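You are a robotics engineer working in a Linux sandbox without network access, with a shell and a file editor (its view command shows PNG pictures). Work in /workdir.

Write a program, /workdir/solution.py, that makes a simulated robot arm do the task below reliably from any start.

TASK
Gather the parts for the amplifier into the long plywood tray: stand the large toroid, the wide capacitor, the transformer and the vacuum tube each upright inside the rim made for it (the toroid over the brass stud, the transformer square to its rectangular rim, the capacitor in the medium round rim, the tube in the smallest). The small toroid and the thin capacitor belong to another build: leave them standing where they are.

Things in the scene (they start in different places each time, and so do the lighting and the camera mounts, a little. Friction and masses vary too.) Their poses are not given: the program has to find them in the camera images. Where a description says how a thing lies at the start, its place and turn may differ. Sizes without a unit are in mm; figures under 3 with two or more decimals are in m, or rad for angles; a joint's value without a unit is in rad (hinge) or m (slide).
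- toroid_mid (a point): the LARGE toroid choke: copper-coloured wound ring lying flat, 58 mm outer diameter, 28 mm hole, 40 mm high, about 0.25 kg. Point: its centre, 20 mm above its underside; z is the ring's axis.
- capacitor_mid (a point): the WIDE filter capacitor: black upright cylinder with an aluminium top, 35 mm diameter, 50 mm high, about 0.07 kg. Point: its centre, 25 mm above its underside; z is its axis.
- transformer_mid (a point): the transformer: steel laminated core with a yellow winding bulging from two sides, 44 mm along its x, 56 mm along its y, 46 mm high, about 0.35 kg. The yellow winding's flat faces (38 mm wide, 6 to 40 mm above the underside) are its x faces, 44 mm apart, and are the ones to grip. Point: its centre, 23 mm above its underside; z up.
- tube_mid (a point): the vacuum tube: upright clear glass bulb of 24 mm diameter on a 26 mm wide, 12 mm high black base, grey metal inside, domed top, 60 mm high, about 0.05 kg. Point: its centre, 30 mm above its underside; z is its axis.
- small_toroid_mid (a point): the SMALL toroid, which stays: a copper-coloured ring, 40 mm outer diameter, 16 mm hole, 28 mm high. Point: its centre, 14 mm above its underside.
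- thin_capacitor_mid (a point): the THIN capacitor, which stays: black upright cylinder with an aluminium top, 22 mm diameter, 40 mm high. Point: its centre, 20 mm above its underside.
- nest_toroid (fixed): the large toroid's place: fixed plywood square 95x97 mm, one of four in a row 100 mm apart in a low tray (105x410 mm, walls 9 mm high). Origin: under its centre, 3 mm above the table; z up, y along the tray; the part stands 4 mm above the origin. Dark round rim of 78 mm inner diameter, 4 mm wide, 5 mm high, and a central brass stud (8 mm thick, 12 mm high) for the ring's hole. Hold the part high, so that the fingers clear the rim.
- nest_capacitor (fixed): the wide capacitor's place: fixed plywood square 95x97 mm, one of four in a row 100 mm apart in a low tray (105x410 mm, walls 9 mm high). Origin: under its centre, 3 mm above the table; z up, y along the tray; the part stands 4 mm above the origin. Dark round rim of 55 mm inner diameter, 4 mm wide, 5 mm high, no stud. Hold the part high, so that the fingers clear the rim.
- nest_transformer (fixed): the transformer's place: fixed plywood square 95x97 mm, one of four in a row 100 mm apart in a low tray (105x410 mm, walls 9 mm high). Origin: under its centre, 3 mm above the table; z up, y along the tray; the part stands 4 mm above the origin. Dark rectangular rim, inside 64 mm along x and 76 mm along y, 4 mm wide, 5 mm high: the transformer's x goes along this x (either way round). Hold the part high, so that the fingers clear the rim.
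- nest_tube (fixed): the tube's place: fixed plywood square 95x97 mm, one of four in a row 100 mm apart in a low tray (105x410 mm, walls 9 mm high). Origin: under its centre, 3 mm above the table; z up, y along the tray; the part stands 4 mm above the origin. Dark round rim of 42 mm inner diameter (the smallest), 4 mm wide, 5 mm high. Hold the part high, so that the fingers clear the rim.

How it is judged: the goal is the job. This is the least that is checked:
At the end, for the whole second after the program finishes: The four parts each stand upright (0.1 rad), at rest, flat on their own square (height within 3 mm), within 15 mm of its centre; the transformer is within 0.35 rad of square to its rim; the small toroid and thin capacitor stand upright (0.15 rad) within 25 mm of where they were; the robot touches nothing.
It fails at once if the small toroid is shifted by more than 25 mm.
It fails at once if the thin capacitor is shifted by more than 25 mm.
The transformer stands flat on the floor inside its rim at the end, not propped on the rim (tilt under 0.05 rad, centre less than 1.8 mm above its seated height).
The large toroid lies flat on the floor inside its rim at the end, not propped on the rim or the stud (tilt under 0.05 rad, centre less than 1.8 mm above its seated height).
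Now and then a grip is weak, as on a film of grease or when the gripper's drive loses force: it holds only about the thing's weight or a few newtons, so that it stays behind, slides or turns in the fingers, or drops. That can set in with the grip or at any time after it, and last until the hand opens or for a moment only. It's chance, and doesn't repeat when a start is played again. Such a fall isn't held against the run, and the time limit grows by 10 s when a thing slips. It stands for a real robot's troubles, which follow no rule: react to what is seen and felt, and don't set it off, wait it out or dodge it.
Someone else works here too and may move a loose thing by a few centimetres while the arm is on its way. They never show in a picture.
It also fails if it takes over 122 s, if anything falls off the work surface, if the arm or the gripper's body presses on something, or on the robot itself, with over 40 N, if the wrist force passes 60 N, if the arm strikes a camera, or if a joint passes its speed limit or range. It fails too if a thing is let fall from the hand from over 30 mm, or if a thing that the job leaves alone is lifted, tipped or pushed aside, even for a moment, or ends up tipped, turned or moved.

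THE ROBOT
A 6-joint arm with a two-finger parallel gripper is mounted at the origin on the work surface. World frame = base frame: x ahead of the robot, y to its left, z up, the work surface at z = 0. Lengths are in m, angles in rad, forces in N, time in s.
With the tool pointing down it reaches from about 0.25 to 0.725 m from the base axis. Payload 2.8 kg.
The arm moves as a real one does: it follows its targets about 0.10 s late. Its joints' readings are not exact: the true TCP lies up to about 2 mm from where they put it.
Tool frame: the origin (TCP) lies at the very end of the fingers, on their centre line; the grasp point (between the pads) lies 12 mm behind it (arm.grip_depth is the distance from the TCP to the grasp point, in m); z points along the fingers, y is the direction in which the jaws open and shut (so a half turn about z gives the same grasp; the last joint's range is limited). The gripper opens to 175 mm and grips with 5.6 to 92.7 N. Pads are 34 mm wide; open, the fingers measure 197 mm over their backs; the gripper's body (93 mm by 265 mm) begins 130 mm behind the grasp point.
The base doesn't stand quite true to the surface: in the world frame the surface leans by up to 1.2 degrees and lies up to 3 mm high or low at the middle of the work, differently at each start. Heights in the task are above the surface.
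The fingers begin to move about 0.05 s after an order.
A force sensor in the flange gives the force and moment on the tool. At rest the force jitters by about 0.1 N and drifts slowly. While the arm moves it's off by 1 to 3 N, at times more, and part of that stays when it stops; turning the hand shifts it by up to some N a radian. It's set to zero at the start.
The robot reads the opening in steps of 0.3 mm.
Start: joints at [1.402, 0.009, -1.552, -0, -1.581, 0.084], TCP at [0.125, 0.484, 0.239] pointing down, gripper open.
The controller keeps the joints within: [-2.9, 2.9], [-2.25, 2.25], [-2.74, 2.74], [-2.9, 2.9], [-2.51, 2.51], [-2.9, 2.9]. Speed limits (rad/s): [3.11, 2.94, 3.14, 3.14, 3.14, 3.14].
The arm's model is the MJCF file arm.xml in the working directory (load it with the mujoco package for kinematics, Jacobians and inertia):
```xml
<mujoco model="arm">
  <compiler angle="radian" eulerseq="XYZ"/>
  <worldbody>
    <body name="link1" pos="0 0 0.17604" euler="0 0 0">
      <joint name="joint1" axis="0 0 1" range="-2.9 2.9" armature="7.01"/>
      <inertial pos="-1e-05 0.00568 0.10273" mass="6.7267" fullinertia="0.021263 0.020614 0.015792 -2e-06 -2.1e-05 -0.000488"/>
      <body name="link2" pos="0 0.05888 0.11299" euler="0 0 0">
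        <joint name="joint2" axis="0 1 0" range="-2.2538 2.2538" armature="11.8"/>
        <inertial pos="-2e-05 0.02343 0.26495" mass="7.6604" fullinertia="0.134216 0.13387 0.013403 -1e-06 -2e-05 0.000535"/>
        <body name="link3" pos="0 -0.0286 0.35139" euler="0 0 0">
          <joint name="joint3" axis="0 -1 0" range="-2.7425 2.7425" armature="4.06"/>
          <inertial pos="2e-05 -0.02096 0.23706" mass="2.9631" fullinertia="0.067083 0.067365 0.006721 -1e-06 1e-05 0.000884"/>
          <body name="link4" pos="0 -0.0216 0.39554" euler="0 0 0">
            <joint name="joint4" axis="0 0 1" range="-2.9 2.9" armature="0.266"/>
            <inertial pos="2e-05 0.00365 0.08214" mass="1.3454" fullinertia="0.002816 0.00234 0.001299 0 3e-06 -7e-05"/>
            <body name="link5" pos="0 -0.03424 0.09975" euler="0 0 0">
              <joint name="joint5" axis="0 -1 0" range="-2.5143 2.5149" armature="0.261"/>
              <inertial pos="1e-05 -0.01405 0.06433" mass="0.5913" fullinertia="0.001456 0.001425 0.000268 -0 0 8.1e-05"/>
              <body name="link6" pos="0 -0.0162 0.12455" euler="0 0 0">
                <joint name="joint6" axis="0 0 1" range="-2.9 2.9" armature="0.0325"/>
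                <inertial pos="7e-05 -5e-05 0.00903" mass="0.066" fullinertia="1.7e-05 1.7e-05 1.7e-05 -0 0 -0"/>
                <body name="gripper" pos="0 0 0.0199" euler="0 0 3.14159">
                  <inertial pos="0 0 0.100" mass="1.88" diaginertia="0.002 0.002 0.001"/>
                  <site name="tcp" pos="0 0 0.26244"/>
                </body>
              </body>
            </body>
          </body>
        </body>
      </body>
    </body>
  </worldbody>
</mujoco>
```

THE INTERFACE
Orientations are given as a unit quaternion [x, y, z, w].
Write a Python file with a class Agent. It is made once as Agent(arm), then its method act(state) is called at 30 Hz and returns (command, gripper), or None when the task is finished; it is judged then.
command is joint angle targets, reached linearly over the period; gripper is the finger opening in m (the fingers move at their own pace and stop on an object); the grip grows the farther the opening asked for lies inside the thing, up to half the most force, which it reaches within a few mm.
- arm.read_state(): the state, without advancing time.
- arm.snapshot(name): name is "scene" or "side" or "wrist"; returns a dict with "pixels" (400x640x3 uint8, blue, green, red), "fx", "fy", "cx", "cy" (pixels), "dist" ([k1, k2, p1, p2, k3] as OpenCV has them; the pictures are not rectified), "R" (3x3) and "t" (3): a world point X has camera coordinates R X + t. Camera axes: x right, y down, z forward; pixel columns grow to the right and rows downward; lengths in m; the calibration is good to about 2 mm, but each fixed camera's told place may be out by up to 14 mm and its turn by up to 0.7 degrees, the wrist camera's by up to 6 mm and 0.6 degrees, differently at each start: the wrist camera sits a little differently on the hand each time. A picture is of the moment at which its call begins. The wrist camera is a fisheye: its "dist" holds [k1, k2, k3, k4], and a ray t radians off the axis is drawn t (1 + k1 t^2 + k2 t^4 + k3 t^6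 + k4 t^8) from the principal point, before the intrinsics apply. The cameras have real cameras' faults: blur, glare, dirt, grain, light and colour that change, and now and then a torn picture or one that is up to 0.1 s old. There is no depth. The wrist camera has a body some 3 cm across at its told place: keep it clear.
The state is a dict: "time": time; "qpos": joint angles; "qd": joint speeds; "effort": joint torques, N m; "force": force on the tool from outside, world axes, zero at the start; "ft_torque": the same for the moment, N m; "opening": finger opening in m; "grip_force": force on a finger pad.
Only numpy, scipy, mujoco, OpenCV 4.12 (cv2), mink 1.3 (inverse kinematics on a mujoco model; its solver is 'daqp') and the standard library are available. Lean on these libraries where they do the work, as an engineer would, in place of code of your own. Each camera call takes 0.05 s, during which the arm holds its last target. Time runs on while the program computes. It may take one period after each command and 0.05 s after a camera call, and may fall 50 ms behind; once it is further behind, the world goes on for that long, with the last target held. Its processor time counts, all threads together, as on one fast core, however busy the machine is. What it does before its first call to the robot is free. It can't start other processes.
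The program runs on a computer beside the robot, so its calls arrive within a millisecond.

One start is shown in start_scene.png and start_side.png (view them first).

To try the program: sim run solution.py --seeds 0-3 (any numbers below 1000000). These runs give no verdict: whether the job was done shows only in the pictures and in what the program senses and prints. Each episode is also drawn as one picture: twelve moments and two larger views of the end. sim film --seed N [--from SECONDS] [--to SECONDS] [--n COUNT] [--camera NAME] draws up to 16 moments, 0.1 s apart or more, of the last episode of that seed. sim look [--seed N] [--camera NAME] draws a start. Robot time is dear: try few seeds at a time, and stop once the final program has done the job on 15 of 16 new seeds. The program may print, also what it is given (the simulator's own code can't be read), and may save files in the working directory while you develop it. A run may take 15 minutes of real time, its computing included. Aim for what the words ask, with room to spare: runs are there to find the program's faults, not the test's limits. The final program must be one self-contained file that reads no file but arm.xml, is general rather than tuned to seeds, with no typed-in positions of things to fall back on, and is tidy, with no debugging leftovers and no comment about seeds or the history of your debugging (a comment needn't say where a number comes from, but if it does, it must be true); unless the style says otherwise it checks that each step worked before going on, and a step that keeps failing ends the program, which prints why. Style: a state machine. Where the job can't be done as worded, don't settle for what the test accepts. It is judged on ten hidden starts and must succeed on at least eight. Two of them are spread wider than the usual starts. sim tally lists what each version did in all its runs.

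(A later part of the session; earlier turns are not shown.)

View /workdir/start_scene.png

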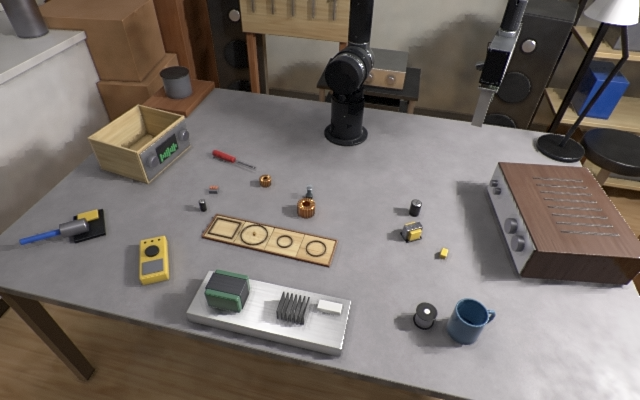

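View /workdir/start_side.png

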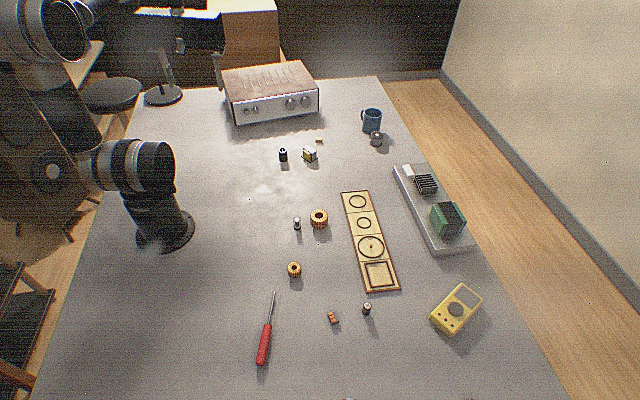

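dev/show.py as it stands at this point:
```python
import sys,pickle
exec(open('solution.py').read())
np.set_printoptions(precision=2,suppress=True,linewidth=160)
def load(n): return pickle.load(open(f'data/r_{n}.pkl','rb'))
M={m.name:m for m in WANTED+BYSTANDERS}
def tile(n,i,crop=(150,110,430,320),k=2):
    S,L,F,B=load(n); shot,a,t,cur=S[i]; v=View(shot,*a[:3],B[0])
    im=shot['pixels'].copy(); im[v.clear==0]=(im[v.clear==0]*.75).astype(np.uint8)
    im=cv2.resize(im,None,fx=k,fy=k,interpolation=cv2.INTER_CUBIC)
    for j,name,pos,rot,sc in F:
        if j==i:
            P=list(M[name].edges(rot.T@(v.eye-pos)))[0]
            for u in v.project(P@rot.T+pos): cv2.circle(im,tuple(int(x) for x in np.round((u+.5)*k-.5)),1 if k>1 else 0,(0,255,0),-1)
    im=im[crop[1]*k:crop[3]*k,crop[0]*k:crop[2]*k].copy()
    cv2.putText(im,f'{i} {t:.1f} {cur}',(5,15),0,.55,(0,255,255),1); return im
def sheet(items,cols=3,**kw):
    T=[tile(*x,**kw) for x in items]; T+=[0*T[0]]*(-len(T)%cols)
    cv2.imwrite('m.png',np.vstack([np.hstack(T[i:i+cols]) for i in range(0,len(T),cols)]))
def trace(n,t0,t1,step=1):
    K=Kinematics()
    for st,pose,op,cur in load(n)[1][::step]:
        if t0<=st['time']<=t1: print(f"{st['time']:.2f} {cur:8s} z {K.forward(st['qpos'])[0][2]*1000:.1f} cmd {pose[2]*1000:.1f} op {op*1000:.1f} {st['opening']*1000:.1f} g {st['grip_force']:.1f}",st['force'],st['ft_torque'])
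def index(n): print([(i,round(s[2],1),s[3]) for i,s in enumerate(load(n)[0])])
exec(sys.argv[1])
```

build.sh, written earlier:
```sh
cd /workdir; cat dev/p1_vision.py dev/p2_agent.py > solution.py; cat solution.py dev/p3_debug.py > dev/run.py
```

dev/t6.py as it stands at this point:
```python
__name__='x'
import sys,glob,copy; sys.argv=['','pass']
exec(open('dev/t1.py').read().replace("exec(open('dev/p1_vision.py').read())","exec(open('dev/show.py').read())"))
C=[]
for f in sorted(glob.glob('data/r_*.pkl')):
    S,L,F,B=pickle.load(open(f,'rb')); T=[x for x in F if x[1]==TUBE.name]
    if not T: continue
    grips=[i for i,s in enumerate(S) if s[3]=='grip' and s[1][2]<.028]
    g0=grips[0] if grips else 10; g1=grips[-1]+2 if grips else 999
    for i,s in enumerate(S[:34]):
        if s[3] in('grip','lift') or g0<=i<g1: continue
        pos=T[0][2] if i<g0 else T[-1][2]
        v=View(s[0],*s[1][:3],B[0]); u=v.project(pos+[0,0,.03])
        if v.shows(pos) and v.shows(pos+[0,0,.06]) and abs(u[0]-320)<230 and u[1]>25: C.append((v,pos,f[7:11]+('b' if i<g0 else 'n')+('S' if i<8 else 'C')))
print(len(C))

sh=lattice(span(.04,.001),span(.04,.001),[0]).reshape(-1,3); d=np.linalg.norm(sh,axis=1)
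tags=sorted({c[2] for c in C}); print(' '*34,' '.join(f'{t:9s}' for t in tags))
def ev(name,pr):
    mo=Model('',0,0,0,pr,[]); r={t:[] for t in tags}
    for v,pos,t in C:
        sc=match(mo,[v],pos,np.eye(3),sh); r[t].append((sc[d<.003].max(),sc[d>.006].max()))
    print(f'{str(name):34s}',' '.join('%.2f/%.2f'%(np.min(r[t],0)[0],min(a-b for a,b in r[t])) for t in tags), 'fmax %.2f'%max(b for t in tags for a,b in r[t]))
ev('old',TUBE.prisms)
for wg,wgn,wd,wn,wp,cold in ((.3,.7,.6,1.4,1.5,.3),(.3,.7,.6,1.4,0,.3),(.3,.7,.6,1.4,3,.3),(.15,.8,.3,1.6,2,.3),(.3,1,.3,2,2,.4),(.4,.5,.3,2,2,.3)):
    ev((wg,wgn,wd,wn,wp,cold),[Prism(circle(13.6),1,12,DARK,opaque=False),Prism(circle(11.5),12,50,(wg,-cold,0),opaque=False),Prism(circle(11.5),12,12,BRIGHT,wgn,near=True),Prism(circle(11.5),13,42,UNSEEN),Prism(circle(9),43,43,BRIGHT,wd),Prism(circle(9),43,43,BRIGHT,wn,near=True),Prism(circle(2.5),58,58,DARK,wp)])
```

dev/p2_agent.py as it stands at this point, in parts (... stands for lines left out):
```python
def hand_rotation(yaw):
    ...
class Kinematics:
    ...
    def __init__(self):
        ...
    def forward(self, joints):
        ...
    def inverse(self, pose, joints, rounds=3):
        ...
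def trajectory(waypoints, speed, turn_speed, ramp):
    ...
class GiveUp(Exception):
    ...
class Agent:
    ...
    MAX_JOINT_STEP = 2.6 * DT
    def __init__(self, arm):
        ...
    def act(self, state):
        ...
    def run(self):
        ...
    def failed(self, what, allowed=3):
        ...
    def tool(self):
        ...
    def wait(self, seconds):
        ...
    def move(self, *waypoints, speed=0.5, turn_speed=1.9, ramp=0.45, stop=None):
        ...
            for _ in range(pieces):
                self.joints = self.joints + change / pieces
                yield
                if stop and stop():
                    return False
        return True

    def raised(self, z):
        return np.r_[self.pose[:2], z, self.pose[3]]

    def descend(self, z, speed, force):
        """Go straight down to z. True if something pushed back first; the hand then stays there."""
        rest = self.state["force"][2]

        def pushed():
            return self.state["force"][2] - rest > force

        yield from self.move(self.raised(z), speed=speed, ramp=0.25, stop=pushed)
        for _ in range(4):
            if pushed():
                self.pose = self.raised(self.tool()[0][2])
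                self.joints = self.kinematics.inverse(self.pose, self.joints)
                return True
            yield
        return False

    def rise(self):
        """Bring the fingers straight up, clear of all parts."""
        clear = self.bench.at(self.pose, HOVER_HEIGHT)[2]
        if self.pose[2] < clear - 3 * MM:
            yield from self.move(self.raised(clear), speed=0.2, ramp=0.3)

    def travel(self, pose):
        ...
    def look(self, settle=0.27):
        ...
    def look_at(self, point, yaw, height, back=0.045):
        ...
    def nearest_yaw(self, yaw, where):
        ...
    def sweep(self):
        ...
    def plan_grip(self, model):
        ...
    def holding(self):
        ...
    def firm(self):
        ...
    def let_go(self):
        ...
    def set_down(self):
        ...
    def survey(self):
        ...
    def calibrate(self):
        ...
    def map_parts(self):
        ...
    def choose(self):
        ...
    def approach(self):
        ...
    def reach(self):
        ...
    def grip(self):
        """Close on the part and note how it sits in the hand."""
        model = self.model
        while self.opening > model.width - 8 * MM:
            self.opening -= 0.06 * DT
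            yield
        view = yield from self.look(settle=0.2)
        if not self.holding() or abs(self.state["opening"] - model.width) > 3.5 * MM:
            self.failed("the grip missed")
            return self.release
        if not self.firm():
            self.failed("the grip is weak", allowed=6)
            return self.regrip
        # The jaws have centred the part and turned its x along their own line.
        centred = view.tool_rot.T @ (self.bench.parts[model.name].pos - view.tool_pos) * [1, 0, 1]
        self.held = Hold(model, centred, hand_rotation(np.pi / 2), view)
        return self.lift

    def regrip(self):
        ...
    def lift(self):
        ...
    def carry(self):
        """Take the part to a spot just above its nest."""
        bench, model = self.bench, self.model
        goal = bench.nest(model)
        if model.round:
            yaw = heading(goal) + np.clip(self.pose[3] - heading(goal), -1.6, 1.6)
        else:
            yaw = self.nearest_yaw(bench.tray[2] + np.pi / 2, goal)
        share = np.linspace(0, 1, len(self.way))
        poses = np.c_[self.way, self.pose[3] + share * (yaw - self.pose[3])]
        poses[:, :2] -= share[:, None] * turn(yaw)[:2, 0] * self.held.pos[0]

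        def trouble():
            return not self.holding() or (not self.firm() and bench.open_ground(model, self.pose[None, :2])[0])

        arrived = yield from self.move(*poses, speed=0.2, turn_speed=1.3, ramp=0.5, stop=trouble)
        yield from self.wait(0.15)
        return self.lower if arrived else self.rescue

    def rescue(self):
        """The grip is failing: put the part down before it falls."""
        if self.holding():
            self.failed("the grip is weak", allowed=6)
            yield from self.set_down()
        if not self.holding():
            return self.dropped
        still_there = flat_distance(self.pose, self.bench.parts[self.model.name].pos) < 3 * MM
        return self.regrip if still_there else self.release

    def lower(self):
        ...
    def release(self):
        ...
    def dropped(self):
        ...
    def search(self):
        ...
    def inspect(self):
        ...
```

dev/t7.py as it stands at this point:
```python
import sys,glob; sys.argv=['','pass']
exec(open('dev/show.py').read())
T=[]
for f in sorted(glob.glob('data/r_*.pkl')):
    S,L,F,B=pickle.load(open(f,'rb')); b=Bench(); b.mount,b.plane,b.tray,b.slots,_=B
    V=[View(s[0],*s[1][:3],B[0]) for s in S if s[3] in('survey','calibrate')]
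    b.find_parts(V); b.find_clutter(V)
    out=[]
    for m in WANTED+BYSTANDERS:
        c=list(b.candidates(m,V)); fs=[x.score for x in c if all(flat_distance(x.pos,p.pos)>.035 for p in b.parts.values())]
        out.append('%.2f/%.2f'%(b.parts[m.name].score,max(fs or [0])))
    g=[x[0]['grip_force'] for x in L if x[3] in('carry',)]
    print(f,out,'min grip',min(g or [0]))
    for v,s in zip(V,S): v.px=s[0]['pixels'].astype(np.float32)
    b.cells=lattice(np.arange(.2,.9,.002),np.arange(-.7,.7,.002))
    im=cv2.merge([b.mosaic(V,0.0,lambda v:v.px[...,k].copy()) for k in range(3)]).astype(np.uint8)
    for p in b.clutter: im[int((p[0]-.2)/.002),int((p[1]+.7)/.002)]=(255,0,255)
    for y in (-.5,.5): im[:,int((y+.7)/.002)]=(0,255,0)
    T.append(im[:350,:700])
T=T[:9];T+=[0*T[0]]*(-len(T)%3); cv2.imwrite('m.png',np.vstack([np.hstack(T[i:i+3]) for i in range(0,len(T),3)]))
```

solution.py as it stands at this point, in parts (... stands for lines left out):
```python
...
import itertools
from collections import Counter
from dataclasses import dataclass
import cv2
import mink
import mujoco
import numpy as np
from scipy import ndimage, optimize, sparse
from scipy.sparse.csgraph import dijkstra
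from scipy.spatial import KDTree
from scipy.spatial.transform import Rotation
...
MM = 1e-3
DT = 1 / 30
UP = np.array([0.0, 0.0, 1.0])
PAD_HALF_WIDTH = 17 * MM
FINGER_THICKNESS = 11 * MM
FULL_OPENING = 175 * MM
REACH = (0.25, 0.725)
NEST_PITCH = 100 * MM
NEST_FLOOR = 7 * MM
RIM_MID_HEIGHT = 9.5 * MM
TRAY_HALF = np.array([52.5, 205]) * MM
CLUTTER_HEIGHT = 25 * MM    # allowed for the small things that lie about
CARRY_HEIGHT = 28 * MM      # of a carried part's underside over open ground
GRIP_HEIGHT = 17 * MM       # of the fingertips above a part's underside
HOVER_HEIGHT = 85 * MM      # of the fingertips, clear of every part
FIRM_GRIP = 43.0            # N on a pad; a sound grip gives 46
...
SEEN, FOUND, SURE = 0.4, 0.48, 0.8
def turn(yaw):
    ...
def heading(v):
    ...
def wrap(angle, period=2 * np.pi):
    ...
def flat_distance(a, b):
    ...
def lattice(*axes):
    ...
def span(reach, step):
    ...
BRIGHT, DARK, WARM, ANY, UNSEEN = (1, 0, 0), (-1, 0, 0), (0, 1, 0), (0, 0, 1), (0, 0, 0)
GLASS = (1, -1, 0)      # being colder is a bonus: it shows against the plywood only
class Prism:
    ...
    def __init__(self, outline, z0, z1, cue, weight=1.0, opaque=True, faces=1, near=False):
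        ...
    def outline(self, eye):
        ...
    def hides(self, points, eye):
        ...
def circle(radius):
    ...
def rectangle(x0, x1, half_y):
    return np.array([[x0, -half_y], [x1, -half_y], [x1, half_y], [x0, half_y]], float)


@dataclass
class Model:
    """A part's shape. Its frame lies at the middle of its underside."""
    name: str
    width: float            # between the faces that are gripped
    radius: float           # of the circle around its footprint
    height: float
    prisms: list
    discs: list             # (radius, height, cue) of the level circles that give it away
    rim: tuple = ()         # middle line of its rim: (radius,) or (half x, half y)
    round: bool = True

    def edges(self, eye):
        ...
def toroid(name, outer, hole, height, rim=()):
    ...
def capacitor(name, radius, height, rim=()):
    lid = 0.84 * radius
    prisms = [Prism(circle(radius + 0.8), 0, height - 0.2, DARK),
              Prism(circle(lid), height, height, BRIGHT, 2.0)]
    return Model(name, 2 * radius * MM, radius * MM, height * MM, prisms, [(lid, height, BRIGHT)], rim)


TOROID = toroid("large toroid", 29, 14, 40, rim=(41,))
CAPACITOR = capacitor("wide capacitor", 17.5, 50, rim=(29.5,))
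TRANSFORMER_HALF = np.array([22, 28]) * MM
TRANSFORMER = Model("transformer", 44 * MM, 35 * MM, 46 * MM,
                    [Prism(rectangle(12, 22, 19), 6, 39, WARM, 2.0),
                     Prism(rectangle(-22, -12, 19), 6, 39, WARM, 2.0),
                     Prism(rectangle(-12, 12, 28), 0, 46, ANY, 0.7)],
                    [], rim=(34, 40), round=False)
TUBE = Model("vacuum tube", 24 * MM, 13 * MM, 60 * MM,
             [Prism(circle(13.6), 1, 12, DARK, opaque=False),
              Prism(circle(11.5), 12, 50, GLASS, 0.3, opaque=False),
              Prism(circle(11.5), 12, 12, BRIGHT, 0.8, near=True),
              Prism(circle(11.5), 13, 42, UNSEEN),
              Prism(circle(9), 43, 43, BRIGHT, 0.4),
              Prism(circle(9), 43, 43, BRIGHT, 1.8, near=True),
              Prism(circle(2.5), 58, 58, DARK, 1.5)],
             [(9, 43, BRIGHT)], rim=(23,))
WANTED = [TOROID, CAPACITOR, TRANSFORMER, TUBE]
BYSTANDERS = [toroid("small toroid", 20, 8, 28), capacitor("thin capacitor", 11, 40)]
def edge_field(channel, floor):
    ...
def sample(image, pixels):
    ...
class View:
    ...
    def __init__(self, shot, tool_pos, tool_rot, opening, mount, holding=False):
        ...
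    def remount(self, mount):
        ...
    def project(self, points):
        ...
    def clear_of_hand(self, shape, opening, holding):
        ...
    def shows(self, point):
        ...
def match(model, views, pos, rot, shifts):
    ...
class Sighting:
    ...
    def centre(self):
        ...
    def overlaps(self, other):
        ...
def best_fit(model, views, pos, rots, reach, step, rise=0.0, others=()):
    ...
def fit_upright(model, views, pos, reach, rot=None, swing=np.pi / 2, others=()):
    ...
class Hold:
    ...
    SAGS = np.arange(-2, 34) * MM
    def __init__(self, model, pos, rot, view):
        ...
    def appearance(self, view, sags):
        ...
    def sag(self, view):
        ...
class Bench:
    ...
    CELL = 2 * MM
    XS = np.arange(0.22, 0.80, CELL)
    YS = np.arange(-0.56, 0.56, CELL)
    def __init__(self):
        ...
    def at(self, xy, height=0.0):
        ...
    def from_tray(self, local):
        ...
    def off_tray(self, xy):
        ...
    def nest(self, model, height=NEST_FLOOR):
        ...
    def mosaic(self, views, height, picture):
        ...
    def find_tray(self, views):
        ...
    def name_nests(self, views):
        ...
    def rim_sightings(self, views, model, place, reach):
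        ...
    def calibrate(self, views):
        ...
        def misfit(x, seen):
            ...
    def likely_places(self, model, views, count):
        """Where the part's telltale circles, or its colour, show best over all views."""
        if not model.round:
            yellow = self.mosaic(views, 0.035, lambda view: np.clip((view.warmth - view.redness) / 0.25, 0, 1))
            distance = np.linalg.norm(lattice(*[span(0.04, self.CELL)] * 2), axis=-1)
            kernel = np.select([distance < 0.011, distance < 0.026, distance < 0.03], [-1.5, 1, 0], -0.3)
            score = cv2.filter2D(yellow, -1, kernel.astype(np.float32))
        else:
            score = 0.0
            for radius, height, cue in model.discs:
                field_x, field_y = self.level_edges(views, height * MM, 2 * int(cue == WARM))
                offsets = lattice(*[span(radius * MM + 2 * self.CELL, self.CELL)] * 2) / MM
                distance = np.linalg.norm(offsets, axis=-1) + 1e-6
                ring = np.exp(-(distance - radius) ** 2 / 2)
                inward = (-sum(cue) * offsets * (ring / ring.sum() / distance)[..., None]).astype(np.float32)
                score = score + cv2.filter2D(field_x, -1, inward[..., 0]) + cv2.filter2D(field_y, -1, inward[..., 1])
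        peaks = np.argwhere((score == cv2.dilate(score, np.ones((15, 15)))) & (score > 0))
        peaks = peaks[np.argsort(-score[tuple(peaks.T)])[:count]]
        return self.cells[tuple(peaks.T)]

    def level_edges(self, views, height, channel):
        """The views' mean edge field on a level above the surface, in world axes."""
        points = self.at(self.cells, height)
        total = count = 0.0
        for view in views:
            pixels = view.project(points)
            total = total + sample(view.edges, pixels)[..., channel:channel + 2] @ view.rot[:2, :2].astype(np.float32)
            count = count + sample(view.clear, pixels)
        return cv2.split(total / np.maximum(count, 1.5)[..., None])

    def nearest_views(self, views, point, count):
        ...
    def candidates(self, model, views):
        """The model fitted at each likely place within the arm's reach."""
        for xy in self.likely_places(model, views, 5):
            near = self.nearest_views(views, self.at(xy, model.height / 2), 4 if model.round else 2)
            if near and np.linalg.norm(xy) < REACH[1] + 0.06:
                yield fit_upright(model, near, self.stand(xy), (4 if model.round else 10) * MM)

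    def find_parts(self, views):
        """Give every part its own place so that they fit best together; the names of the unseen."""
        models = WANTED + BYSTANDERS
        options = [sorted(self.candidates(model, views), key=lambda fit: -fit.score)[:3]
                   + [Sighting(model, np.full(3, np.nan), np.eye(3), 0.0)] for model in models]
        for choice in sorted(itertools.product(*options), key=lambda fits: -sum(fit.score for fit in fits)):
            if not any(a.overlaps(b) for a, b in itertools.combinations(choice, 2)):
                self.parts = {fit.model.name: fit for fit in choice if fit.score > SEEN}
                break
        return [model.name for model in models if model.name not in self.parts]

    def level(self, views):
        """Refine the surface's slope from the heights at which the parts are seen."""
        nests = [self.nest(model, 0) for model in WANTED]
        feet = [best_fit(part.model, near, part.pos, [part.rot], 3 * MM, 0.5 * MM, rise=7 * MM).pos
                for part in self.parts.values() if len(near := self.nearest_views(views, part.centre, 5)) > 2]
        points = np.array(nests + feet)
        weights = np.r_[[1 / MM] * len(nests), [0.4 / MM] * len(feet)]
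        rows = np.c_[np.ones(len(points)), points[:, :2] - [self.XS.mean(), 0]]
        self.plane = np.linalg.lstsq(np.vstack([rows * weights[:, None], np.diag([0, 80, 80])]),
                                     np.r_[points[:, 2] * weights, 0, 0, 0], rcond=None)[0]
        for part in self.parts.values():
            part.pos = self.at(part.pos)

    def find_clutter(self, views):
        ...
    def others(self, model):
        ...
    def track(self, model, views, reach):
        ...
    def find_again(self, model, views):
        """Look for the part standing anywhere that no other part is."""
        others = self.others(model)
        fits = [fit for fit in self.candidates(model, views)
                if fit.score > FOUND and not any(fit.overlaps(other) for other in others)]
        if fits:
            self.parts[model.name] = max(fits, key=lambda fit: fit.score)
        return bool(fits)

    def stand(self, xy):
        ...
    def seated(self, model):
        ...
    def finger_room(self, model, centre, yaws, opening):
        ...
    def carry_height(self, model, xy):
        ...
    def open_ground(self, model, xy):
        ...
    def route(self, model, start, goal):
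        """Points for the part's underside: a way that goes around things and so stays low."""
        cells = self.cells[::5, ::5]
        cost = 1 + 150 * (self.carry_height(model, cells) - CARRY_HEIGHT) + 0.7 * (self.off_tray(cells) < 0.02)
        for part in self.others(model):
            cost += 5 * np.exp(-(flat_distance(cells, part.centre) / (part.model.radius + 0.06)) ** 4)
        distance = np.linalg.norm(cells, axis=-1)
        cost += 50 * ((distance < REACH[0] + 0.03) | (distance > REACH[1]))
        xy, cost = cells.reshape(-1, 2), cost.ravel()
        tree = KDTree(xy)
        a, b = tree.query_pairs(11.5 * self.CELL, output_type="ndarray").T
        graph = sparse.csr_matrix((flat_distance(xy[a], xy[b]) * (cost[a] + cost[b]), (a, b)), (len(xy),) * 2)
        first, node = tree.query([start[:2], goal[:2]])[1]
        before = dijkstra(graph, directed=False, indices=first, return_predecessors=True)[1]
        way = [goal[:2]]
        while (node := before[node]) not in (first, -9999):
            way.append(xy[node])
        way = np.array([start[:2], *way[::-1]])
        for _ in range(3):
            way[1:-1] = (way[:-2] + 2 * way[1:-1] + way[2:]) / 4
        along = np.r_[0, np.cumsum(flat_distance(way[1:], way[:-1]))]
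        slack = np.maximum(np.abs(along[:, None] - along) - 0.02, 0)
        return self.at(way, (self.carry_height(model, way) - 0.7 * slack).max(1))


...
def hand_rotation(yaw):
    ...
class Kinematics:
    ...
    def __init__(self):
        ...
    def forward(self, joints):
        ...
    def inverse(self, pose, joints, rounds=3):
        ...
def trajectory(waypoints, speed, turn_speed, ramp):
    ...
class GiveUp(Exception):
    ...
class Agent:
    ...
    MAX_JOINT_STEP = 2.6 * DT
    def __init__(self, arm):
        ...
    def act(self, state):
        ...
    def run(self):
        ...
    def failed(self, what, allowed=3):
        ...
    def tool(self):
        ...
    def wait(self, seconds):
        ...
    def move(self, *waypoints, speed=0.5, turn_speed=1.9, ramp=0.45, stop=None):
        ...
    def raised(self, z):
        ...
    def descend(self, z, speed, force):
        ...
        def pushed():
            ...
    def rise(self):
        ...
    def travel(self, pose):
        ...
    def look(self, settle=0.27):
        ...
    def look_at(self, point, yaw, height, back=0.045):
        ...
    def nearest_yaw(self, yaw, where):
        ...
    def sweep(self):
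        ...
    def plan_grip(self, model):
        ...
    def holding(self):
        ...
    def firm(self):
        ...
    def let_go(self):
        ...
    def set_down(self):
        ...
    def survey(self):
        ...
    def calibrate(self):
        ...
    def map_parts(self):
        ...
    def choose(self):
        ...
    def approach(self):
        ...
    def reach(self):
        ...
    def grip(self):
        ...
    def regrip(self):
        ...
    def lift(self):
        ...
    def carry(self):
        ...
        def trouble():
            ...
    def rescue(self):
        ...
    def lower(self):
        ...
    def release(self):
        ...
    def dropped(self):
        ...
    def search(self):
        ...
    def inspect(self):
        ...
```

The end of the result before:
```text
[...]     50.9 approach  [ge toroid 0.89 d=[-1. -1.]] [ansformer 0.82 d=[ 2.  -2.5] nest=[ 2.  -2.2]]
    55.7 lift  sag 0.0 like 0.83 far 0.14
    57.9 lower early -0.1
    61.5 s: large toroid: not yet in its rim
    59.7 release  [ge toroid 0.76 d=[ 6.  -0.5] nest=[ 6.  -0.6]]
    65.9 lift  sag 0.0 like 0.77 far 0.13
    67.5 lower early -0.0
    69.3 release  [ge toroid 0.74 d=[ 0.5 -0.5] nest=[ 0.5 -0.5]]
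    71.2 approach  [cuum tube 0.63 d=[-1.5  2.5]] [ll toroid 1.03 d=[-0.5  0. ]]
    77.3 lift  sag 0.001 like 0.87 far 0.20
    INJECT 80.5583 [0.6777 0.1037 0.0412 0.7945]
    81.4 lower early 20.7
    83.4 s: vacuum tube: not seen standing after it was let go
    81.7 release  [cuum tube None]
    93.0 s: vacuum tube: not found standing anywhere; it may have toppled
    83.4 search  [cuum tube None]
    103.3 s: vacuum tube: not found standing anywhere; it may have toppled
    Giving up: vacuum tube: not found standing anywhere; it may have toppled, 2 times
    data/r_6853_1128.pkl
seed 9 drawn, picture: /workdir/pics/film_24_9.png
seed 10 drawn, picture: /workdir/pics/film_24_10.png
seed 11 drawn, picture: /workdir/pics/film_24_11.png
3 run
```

```bash
cd /workdir; sim film --seed 9 --from 22.5 --to 23.2 --n 8 --camera wrist; python dev/show.py "
n='6578_734';index(n);index('6853_1128')
sheet([(n,i) for i in (3,4,5,6,21,25,26)]+[('6853_1128',i) for i in (0,1)]+[('6853_1128',i) for i in (-9,-8,-7)],crop=(0,0,640,320),k=1)"
```

View /workdir/m.png

```text
picture: /workdir/pics/part_0_9.png
[(0, 1.4, 'survey'), (1, 2.5, 'survey'), (2, 3.7, 'survey'), (3, 4.8, 'survey'), (4, 6.0, 'survey'), (5, 7.1, 'survey'), (6, 9.2, 'calibrate'), (7, 10.7, 'calibrate'), (8, 12.3, 'calibrate'), (9, 15.7, 'map_parts'), (10, 16.8, 'map_parts'), (11, 17.9, 'map_parts'), (12, 19.0, 'map_parts'), (13, 20.1, 'map_parts'), (14, 21.2, 'map_parts'), (15, 23.9, 'map_parts'), (16, 25.1, 'map_parts'), (17, 26.3, 'map_parts'), (18, 27.5, 'map_parts'), (19, 28.6, 'map_parts'), (20, 29.8, 'map_parts'), (21, 33.8, 'approach'), (22, 35.1, 'reach'), (23, 37.7, 'grip'), (24, 38.6, 'lift'), (25, 42.6, 'search'), (26, 43.7, 'search'), (27, 45.4, 'search'), (28, 46.6, 'search'), (29, 47.7, 'search'), (30, 48.9, 'search'), (31, 50.0, 'search'), (32, 51.1, 'search'), (33, 53.2, 'search'), (34, 54.4, 'search'), (35, 56.0, 'search'), (36, 57.2, 'search'), (37, 58.3, 'search'), (38, 59.4, 'search'), (39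, 60.5, 'search'), (40, 61.6, 'search')]
[(0, 1.4, 'survey'), (1, 2.5, 'survey'), (2, 3.7, 'survey'), (3, 4.8, 'survey'), (4, 6.0, 'survey'), (5, 7.1, 'survey'), (6, 9.2, 'calibrate'), (7, 10.7, 'calibrate'), (8, 12.2, 'calibrate'), (9, 15.6, 'approach'), (10, 17.1, 'reach'), (11, 19.3, 'grip'), (12, 20.3, 'lift'), (13, 25.5, 'search'), (14, 26.6, 'search'), (15, 28.2, 'approach'), (16, 29.6, 'reach'), (17, 31.9, 'grip'), (18, 32.8, 'lift'), (19, 37.2, 'release'), (20, 38.5, 'approach'), (21, 40.1, 'reach'), (22, 42.3, 'grip'), (23, 43.3, 'grip'), (24, 44.3, 'lift'), (25, 49.7, 'search'), (26, 50.8, 'search'), (27, 52.0, 'approach'), (28, 53.6, 'reach'), (29, 55.7, 'grip'), (30, 56.7, 'lift'), (31, 61.5, 'release'), (32, 63.7, 'reach'), (33, 65.9, 'grip'), (34, 66.7, 'lift'), (35, 71.1, 'release'), (36, 73.3, 'approach'), (37, 74.6, 'reach'), (38, 77.3, 'grip'), (39, 78.2, 'lift'), (40, 83.4, 'release'), (41, 84.6, 'search'), (42, 85.7, 'search'), (43, 87.4, 'search'), (44, 88.5, 'search'), (45, 89.7, 'search'), (46, 90.7, 'search'), (47, 91.8, 'search'), (48, 93.0, 'search'), (49, 94.7, 'search'), (50, 95.8, 'search'), (51, 97.4, 'search'), (52, 98.6, 'search'), (53, 99.8, 'search'), (54, 100.9, 'search'), (55, 102.1, 'search'), (56, 103.3, 'search')]
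```

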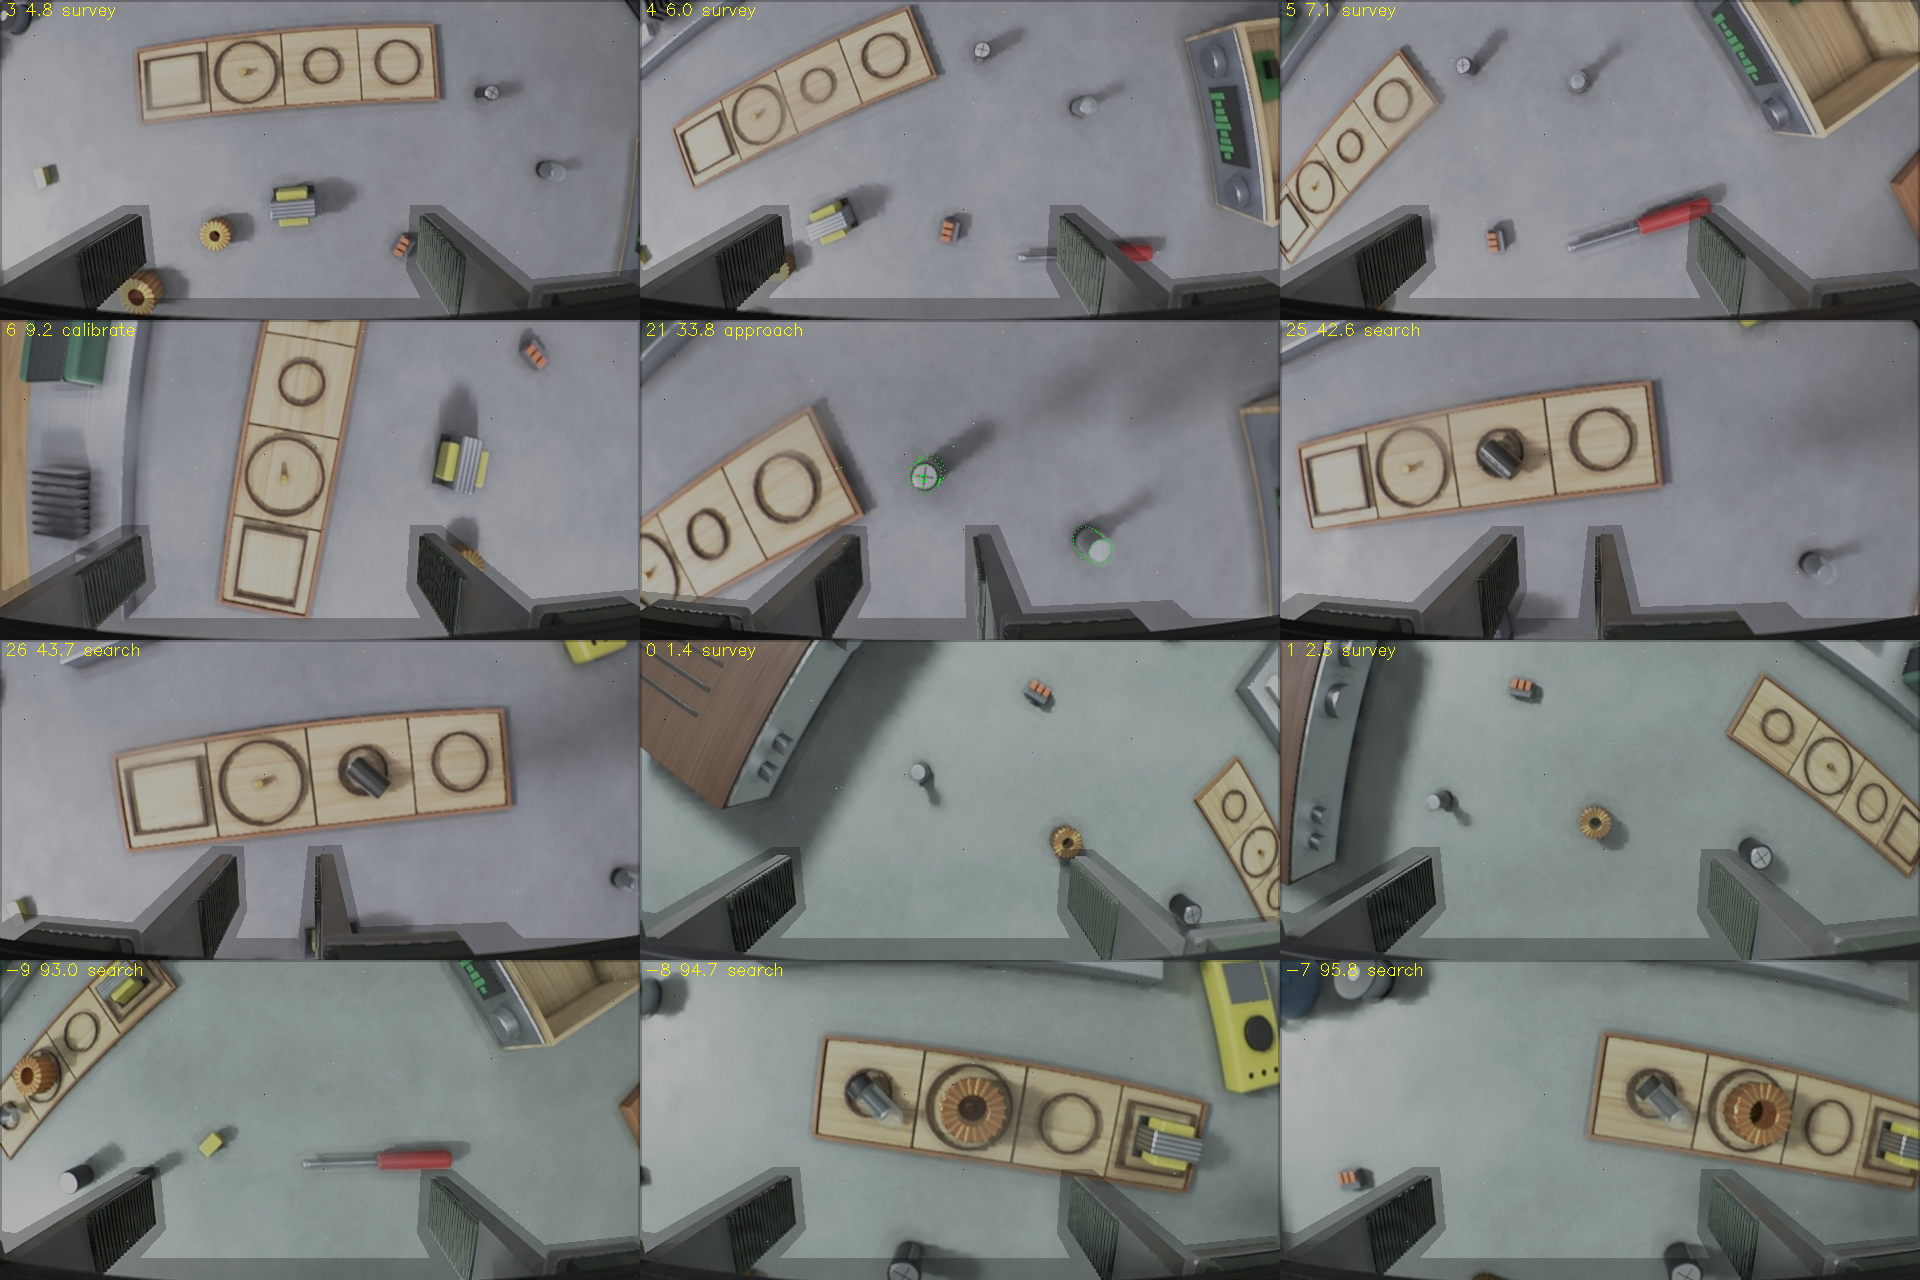

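```bash
cd /workdir; cat > dev/t8.py <<'E'
import sys,glob; sys.argv=['','pass']
exec(open('dev/show.py').read())
np.set_printoptions(precision=4)
S,L,F,B=load('6578_734'); b=Bench()
V=[View(s[0],*s[1][:3],np.zeros(6)) for s in S[:9]]
b.find_tray(V); b.name_nests(V); print(b.calibrate(V),b.plane)
for m in (TUBE,BYSTANDERS[1]):
    print(m.name,b.likely_places(m,V,10).round(3).tolist()); print([(c.pos.round(3).tolist(),round(c.score,2)) for c in b.candidates(m,V)])
    for xy in ((.595,-.338),(.477,-.429)):
        p=b.at(xy); N=b.nearest_views(V,p+[0,0,.03],4)
        f=best_fit(m,N,p,[np.eye(3)],.005,.0005,.008); print(xy,f.score,f.pos-p,[round(fit_upright(m,[v],p,.005).score,2) for v in N])
E
python dev/t8.py
```

View /workdir/pics/part_0_9.png

```text
0.13538523084473297 [-0.0012 -0.0061  0.0074]
vacuum tube [[0.594, -0.338], [0.398, 0.174], [0.746, -0.38], [0.776, -0.372], [0.478, -0.08], [0.752, -0.408], [0.474, -0.428], [0.334, 0.514], [0.51, 0.522], [0.468, 0.042]]
[([0.594, -0.338, -0.004], 0.36), ([0.394, 0.169, 0.001], 0.29), ([0.479, -0.08, -0.002], 0.27)]
(0.595, -0.338) 0.3577502847500386 [-0.001  0.     0.   ] [0.33, 0.54, 0.35, 0.27]
(0.477, -0.429) 0.6572536442482392 [-0.0005 -0.0005  0.002 ] [0.58, 0.75, 0.67, 0.64]
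thin capacitor [[0.594, -0.338], [0.4, 0.18], [0.746, -0.382], [0.776, -0.374], [0.476, -0.08], [0.754, -0.41], [0.478, -0.43], [0.468, 0.042], [0.508, 0.524], [0.332, 0.516]]
[([0.595, -0.339, -0.004], 0.77), ([0.4, 0.181, 0.001], 0.4), ([0.478, -0.081, -0.002], 0.27)]
(0.595, -0.338) 0.7804158123296616 [ 0.    -0.001  0.001] [0.81, 0.77, 0.79, 0.77]
(0.477, -0.429) 0.4324823810576716 [-0.002  0.001  0.003] [0.45, 0.5, 0.47, 0.45]
```

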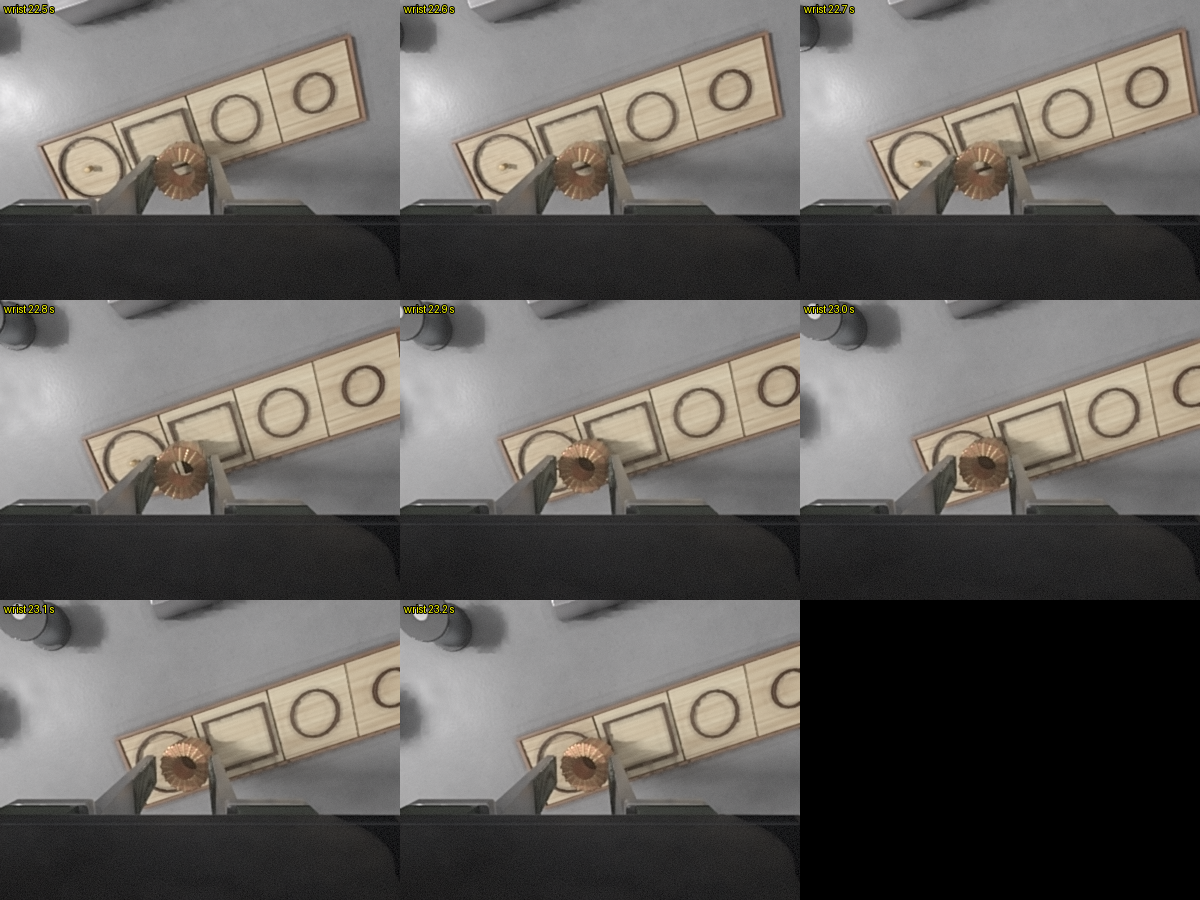

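```bash
cd /workdir; python - <<'E'
s=open('dev/p1_vision.py').read()
def rep(a,b):
    global s
    assert a in s,a
    s=s.replace(a,b)
rep('''        peaks = np.argwhere((score == cv2.dilate(score, np.ones((15, 15)))) & (score > 0))''','''        within_reach = np.linalg.norm(self.cells, axis=-1) < REACH[1] + 0.06
        peaks = np.argwhere((score == cv2.dilate(score, np.ones((15, 15)))) & (score > 0) & within_reach)''')
rep('''"""The model fitted at each likely place within the arm's reach."""''','''"""The model fitted at each likely place."""''')
rep("self.likely_places(model, views, 5)","self.likely_places(model, views, 20 if model.round else 5)")
rep("if near and np.linalg.norm(xy) < REACH[1] + 0.06:","if near:")
rep('''            total = total + sample(view.edges, pixels)[..., channel:channel + 2] @ view.rot[:2, :2].astype(np.float32)
            count = count + sample(view.clear, pixels)
        return cv2.split(total / np.maximum(count, 1.5)[..., None])''','''            overhead = np.exp(-(flat_distance(points, view.eye) / 0.35) ** 2)
            total = total + overhead[..., None] * (sample(view.edges, pixels)[..., channel:channel + 2] @ view.rot[:2, :2])
            count = count + overhead * sample(view.clear, pixels)
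        return cv2.split((total / np.maximum(count, 1.2)[..., None]).astype(np.float32))''')
rep('''"""The views' mean edge field on a level above the surface, in world axes."""''','''"""The edge field on a level above the surface, in world axes; views from overhead count most."""''')
a=s.index("    def find_parts("); b=s.index("    def level(self")
s=s[:a]+'''    def find_parts(self, views):
        """Give every part its own place so that they fit best together; the names of the unseen."""
        models = WANTED + BYSTANDERS
        fits = [fit for model in models for fit in self.candidates(model, views) if fit.score > SEEN]
        fits = [fit for fit in sorted(fits, key=lambda fit: -fit.score)
                if not any(rival.score > fit.score + 0.15 and rival.overlaps(fit) for rival in fits)]
        options = [[fit for fit in fits if fit.model is model][:3] + [None] for model in models]
        choices = ([fit for fit in choice if fit] for choice in itertools.product(*options))
        for choice in sorted(choices, key=lambda choice: -sum(fit.score for fit in choice)):
            if not any(a.overlaps(b) for a, b in itertools.combinations(choice, 2)):
                self.parts = {fit.model.name: fit for fit in choice}
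                break
        return [model.name for model in models if model.name not in self.parts]

'''+s[b:]
rep("+ 0.7 * (self.off_tray(cells) < 0.02)","+ 2.5 * (self.off_tray(cells) < model.radius)")
open('dev/p1_vision.py','w').write(s)

s=open('dev/p2_agent.py').read()
a=s.index("        def trouble():"); b=s.index("    def rescue(self):")
s=s[:a]+'''        rest = self.state["force"]

        def bumped():
            return np.linalg.norm(self.state["force"] - rest) > 14.0

        def must_stop():
            return bumped() or not self.holding() or bench.open_ground(model, self.pose[None, :2])[0]

        arrived = yield from self.move(*poses, speed=0.2, turn_speed=1.3, ramp=0.5,
                                       stop=lambda: bumped() or not self.firm())
        if not arrived and not must_stop():
            # A weak grip where the part could not stand: creep on to where it can.
            ahead = min(flat_distance(poses, self.pose).argmin() + 1, len(poses) - 1)
            arrived = yield from self.move(*poses[ahead:], speed=0.06, turn_speed=0.8, ramp=0.25, stop=must_stop)
        if bumped():
            self.halt()
            self.failed("bumped into something on the way")
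        yield from self.wait(0.15)
        return self.lower if arrived else self.rescue

'''+s[b:]
rep('''        poses[:, :2] -= share[:, None] * turn(yaw)[:2, 0] * self.held.pos[0]

        rest''','''        poses[:, :2] -= share[:, None] * turn(yaw)[:2, 0] * self.held.pos[0]
        rest''')
rep('''                self.pose = self.raised(self.tool()[0][2])
                self.joints = self.kinematics.inverse(self.pose, self.joints)
''','''                self.halt()
''')
rep('''    def raised(self, z):''','''    def halt(self):
        """Take the target back to where the lagging hand really is."""
        self.pose = np.r_[self.tool()[0], self.pose[3]]
        self.joints = self.kinematics.inverse(self.pose, self.joints)

    def raised(self, z):''')
rep('''self.failed("the grip is weak", allowed=6)
            yield from self.set_down()''','''self.failed("the hold is failing", allowed=4)
            yield from self.set_down()''')
open('dev/p2_agent.py','w').write(s)
E
sh dev/build.sh; cat > dev/t7.py <<'E'
import sys,glob,time; sys.argv=['','pass']
exec(open('dev/show.py').read())
for f in sorted(glob.glob('data/r_*.pkl')):
    S,L,F,B=pickle.load(open(f,'rb')); b=Bench()
    V=[View(s[0],*s[1][:3],np.zeros(6)) for s in S if s[3] in('survey','calibrate')]
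    assert b.find_tray(V) and b.name_nests(V); e=b.calibrate(V); t=time.process_time(); u=b.find_parts(V); t=time.process_time()-t
    tb,th=b.parts[TUBE.name],b.parts[BYSTANDERS[1].name]
    x=lambda m,p: fit_upright(m,b.nearest_views(V,p.centre,4),p.pos,.004).score
    rank=[int(flat_distance(b.likely_places(p.model,V,20),p.pos).argmin()) for p in b.parts.values()]
    dev=0; r=None
    for st,_,_,c in L:
        if c=='carry': r=st['force'] if r is None else r; dev=max(dev,np.linalg.norm(st['force']-r))
        else: r=None
    print(f[7:-4],u,'%.2f'%e,[round(p.score,2) for p in b.parts.values()],rank,'swapped %.2f %.2f'%(x(th.model,tb),x(TUBE,th)),tb.pos[:2],'t %.1f'%t,'carry dF %.1f'%dev)
E
OMP_NUM_THREADS=1 python dev/t7.py
```

```text
5210_715 [] 0.15 [0.96, 0.9, 0.92, 0.6, 0.87, 0.72] [0, 0, 1, 1, 0, 0] swapped 0.59 0.43 [0.49 0.37] t 1.7 carry dF 3.6
6218_359 [] 0.15 [1.01, 0.86, 0.88, 0.53, 1.01, 0.65] [0, 0, 1, 1, 0, 0] swapped 0.56 0.34 [0.57 0.38] t 1.7 carry dF 7.8
6487_900 [] 0.19 [0.98, 0.7, 0.87, 0.62, 0.98, 0.6] [0, 0, 1, 1, 0, 0] swapped 0.58 0.46 [0.55 0.03] t 1.7 carry dF 3.6
6578_734 [] 0.14 [1.0, 0.86, 0.87, 0.65, 1.01, 0.77] [0, 0, 1, 1, 0, 0] swapped 0.42 0.36 [ 0.48 -0.43] t 1.8 carry dF 2.4
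6596_703 [] 0.21 [1.01, 0.85, 0.9, 0.71, 1.02, 0.67] [0, 0, 1, 1, 0, 0] swapped 0.39 0.40 [ 0.4  -0.14] t 1.6 carry dF 3.9
6654_117 [] 0.13 [0.66, 0.71, 0.83, 0.63, 0.98, 0.79] [0, 0, 0, 1, 0, 0] swapped 0.53 0.33 [0.56 0.07] t 1.7 carry dF 3.6
6749_975 [] 0.12 [1.01, 0.82, 0.92, 0.64, 0.97, 0.74] [0, 0, 1, 0, 0, 1] swapped 0.51 0.30 [ 0.49 -0.17] t 1.7 carry dF 3.5
6769_316 [] 0.16 [1.0, 0.91, 0.87, 0.63, 1.0, 0.76] [0, 0, 1, 1, 0, 0] swapped 0.44 0.36 [ 0.44 -0.27] t 1.7 carry dF 4.5
6782_544 [] 0.13 [1.02, 0.93, 0.91, 0.53, 1.02, 0.64] [0, 0, 1, 1, 0, 0] swapped 0.50 0.38 [0.43 0.14] t 1.7 carry dF 3.2
6853_1128 [] 0.14 [1.02, 0.91, 0.87, 0.5, 0.99, 0.8] [0, 0, 1, 0, 0, 1] swapped 0.61 0.33 [0.41 0.41] t 1.8 carry dF 51.8
6900_322 [] 0.17 [1.0, 0.87, 0.87, 0.56, 1.02, 0.74] [0, 0, 1, 1, 0, 0] swapped 0.64 0.35 [0.4  0.39] t 1.7 carry dF 4.9
```

```bash
cd /workdir; python - <<'E'
s=open('dev/p1_vision.py').read()
def rep(a,b):
    global s
    assert a in s,a
    s=s.replace(a,b)
rep("fit.score + 0.15 and","fit.score + 0.22 and")
rep("for fit in self.candidates(model, views) if fit.score > SEEN]","for fit in self.candidates(model, views)]")
rep("""        fits = [fit for fit in self.candidates(model, views)
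                if fit.score > FOUND and not any(fit.overlaps(other) for other in others)]""","""        fits = [fit for fit in self.candidates(model, views) if not any(map(fit.overlaps, others))]""")
rep('''"""The model fitted at each likely place."""''','''"""The model fitted at each likely place where it passes for the part."""''')
rep("""                yield fit_upright(model, near, self.stand(xy), (4 if model.round else 10) * MM)
""","""                fit = fit_upright(model, near, self.stand(xy), (4 if model.round else 10) * MM)
                if fit.score > model.faintest:
                    yield fit
""")
rep("    round: bool = True\n","    round: bool = True\n    faintest: float = 0.48  # the least outline score that counts from afar\n")
rep("[(lid, height, BRIGHT)], rim)","[(lid, height, BRIGHT)], rim, faintest=0.42)")
rep("rim=(23,))","rim=(23,), faintest=0.34)")
open('dev/p1_vision.py','w').write(s)
E
sh dev/build.sh; sim run dev/run.py --seeds 10,12-18 > log.txt; cat > dev/sum.sh <<'E'
grep -E "^seed .*(ran|stopped)|peaks| s: |Giving|Trace|Error|None|data/" $1 | sed 's/(forces smoothed.*limit)//'
E
sh dev/sum.sh log.txt; grep -E "map_parts" log.txt | sed 's/.*tray/tray/'; grep -o "early.*" log.txt | tr '\n' ' '; grep -o "sag.*like [0-9.]*" log.txt | sort | head -3;  grep -o "sag.*like [0-9.]*" log.txt | sort | tail -3
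```

```text
seed 10: ran (75.25 s, 2.53 s of it while the program computed)
  peaks : {'wrist_N': 9.55, 'joint_speed': 0.7}
    58.8 s: wide capacitor: the hold is failing
    73.8 s: all four parts stand in their rims
    data/r_6578_734.pkl
seed 12: ran (67.68 s, 2.69 s of it while the program computed)
  peaks : {'wrist_N': 10.22, 'joint_speed': 0.73}
    66.3 s: all four parts stand in their rims
    data/r_6760_606.pkl
seed 13: ran (70.45 s, 2.6 s of it while the program computed)
  peaks : {'wrist_N': 10.43, 'joint_speed': 0.66}; upsets: ['toroid was moved 32 mm at 27.3 s']
    69.0 s: all four parts stand in their rims
    data/r_6045_775.pkl
seed 14: ran (69.17 s, 2.6 s of it while the program computed)
  peaks : {'wrist_N': 11.74, 'joint_speed': 0.66}
    56.0 s: transformer: the grip is weak
    67.8 s: all four parts stand in their rims
    data/r_6056_168.pkl
seed 15: ran (68.81 s, 2.54 s of it while the program computed)
  peaks : {'wrist_N': 10.13, 'joint_speed': 0.66}
    44.2 s: large toroid: the grip is weak
    67.5 s: all four parts stand in their rims
    data/r_6371_581.pkl
seed 16: ran (69.95 s, 2.75 s of it while the program computed)
  peaks : {'wrist_N': 8.85, 'joint_speed': 0.65}; upsets: ['toroid was moved 20 mm at 29.8 s']
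    20.7 s: transformer: the grip is weak
    68.6 s: all four parts stand in their rims
    data/r_6928_221.pkl
seed 17: ran (70.39 s, 2.58 s of it while the program computed)
  peaks : {'wrist_N': 9.3, 'joint_speed': 0.66}
    69.0 s: all four parts stand in their rims
    data/r_6385_327.pkl
seed 18: ran (72.9 s, 2.7 s of it while the program computed)
  peaks : {'wrist_N': 10.43, 'joint_speed': 0.65}; upsets: ['toroid was moved 35 mm at 29.2 s']
    32.4 s: vacuum tube: the grip is weak
    71.5 s: all four parts stand in their rims
    data/r_6571_589.pkl
tray [ 0.6578 -0.0734 -0.0718] {'large tor': ([0.38, 0.186], 1.0), 'wide capa': ([0.389, 0.413], 0.86), 'transform': ([0.477, -0.06], 0.87), 'vacuum tu': ([0.477, -0.43], 0.65), 'small tor': ([0.453, 0.051], 1.01), 'thin capa': ([0.595, -0.339], 0.77)}
tray [ 0.676  -0.0607 -0.0638] {'large tor': ([0.568, 0.015], 1.0), 'wide capa': ([0.522, -0.462], 0.91), 'transform': ([0.594, 0.353], 0.87), 'vacuum tu': ([0.418, -0.149], 0.72), 'small tor': ([0.457, 0.224], 1.0), 'thin capa': ([0.434, -0.083], 0.72)}
tray [ 0.6046 -0.0776 -0.049 ] {'large tor': ([0.633, 0.332], 1.01), 'wide capa': ([0.544, 0.465], 0.87), 'transform': ([0.449, 0.293], 0.89), 'vacuum tu': ([0.478, -0.245], 0.65), 'small tor': ([0.418, -0.051], 1.02), 'thin capa': ([0.471, 0.085], 0.78)}
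tray [ 0.6057 -0.0169  0.0712] {'large tor': ([0.379, 0.195], 1.01), 'wide capa': ([0.56, 0.259], 0.92), 'transform': ([0.429, 0.275], 0.9), 'vacuum tu': ([0.611, -0.366], 0.71), 'small tor': ([0.395, -0.016], 1.03), 'thin capa': ([0.43, -0.391], 0.74)}
tray [ 0.6372  0.0582 -0.0918] {'large tor': ([0.385, -0.264], 1.0), 'wide capa': ([0.377, 0.354], 0.93), 'transform': ([0.472, 0.006], 0.95), 'vacuum tu': ([0.592, -0.39], 0.7), 'small tor': ([0.457, -0.105], 1.02), 'thin capa': ([0.437, 0.174], 0.77)}
tray [ 0.6928  0.0221 -0.0307] {'large tor': ([0.344, 0.28], 1.02), 'wide capa': ([0.484, 0.126], 0.93), 'transform': ([0.448, -0.141], 0.87), 'vacuum tu': ([0.572, 0.266], 0.57), 'small tor': ([0.441, -0.028], 1.02), 'thin capa': ([0.436, 0.087], 0.71)}
tray [ 0.6385 -0.0328 -0.0279] {'large tor': ([0.363, -0.451], 1.03), 'wide capa': ([0.541, -0.387], 0.93), 'transform': ([0.391, 0.313], 0.85), 'vacuum tu': ([0.583, 0.379], 0.64), 'small tor': ([0.418, 0.119], 1.01), 'thin capa': ([0.417, -0.22], 0.79)}
tray [ 0.6572  0.059  -0.0832] {'large tor': ([0.49, 0.43], 1.01), 'wide capa': ([0.493, -0.188], 0.92), 'transform': ([0.391, -0.266], 0.9), 'vacuum tu': ([0.378, 0.258], 0.76), 'small tor': ([0.419, 0.11], 1.01), 'thin capa': ([0.54, 0.315], 0.64)}
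early -0.1 early -0.2 early 0.0 early -0.1 early 0.6 early 1.7 early 1.3 early 0.5 early -0.4 early -0.0 early 0.6 early 0.3 early -0.6 early 0.5 early 1.6 early 2.0 early 0.5 early 0.5 early 0.6 early 0.4 early -0.4 early 0.6 early 0.5 early 0.0 early 0.7 early 2.0 early -0.1 early 0.6 early 1.0 early 2.0 early 1.2 early 2.4 sag 0.0 like 0.82
sag 0.0 like 0.83
sag 0.0 like 0.83
sag 0.0 like 0.99
sag 0.001 like 0.78
sag 0.001 like 0.92
```

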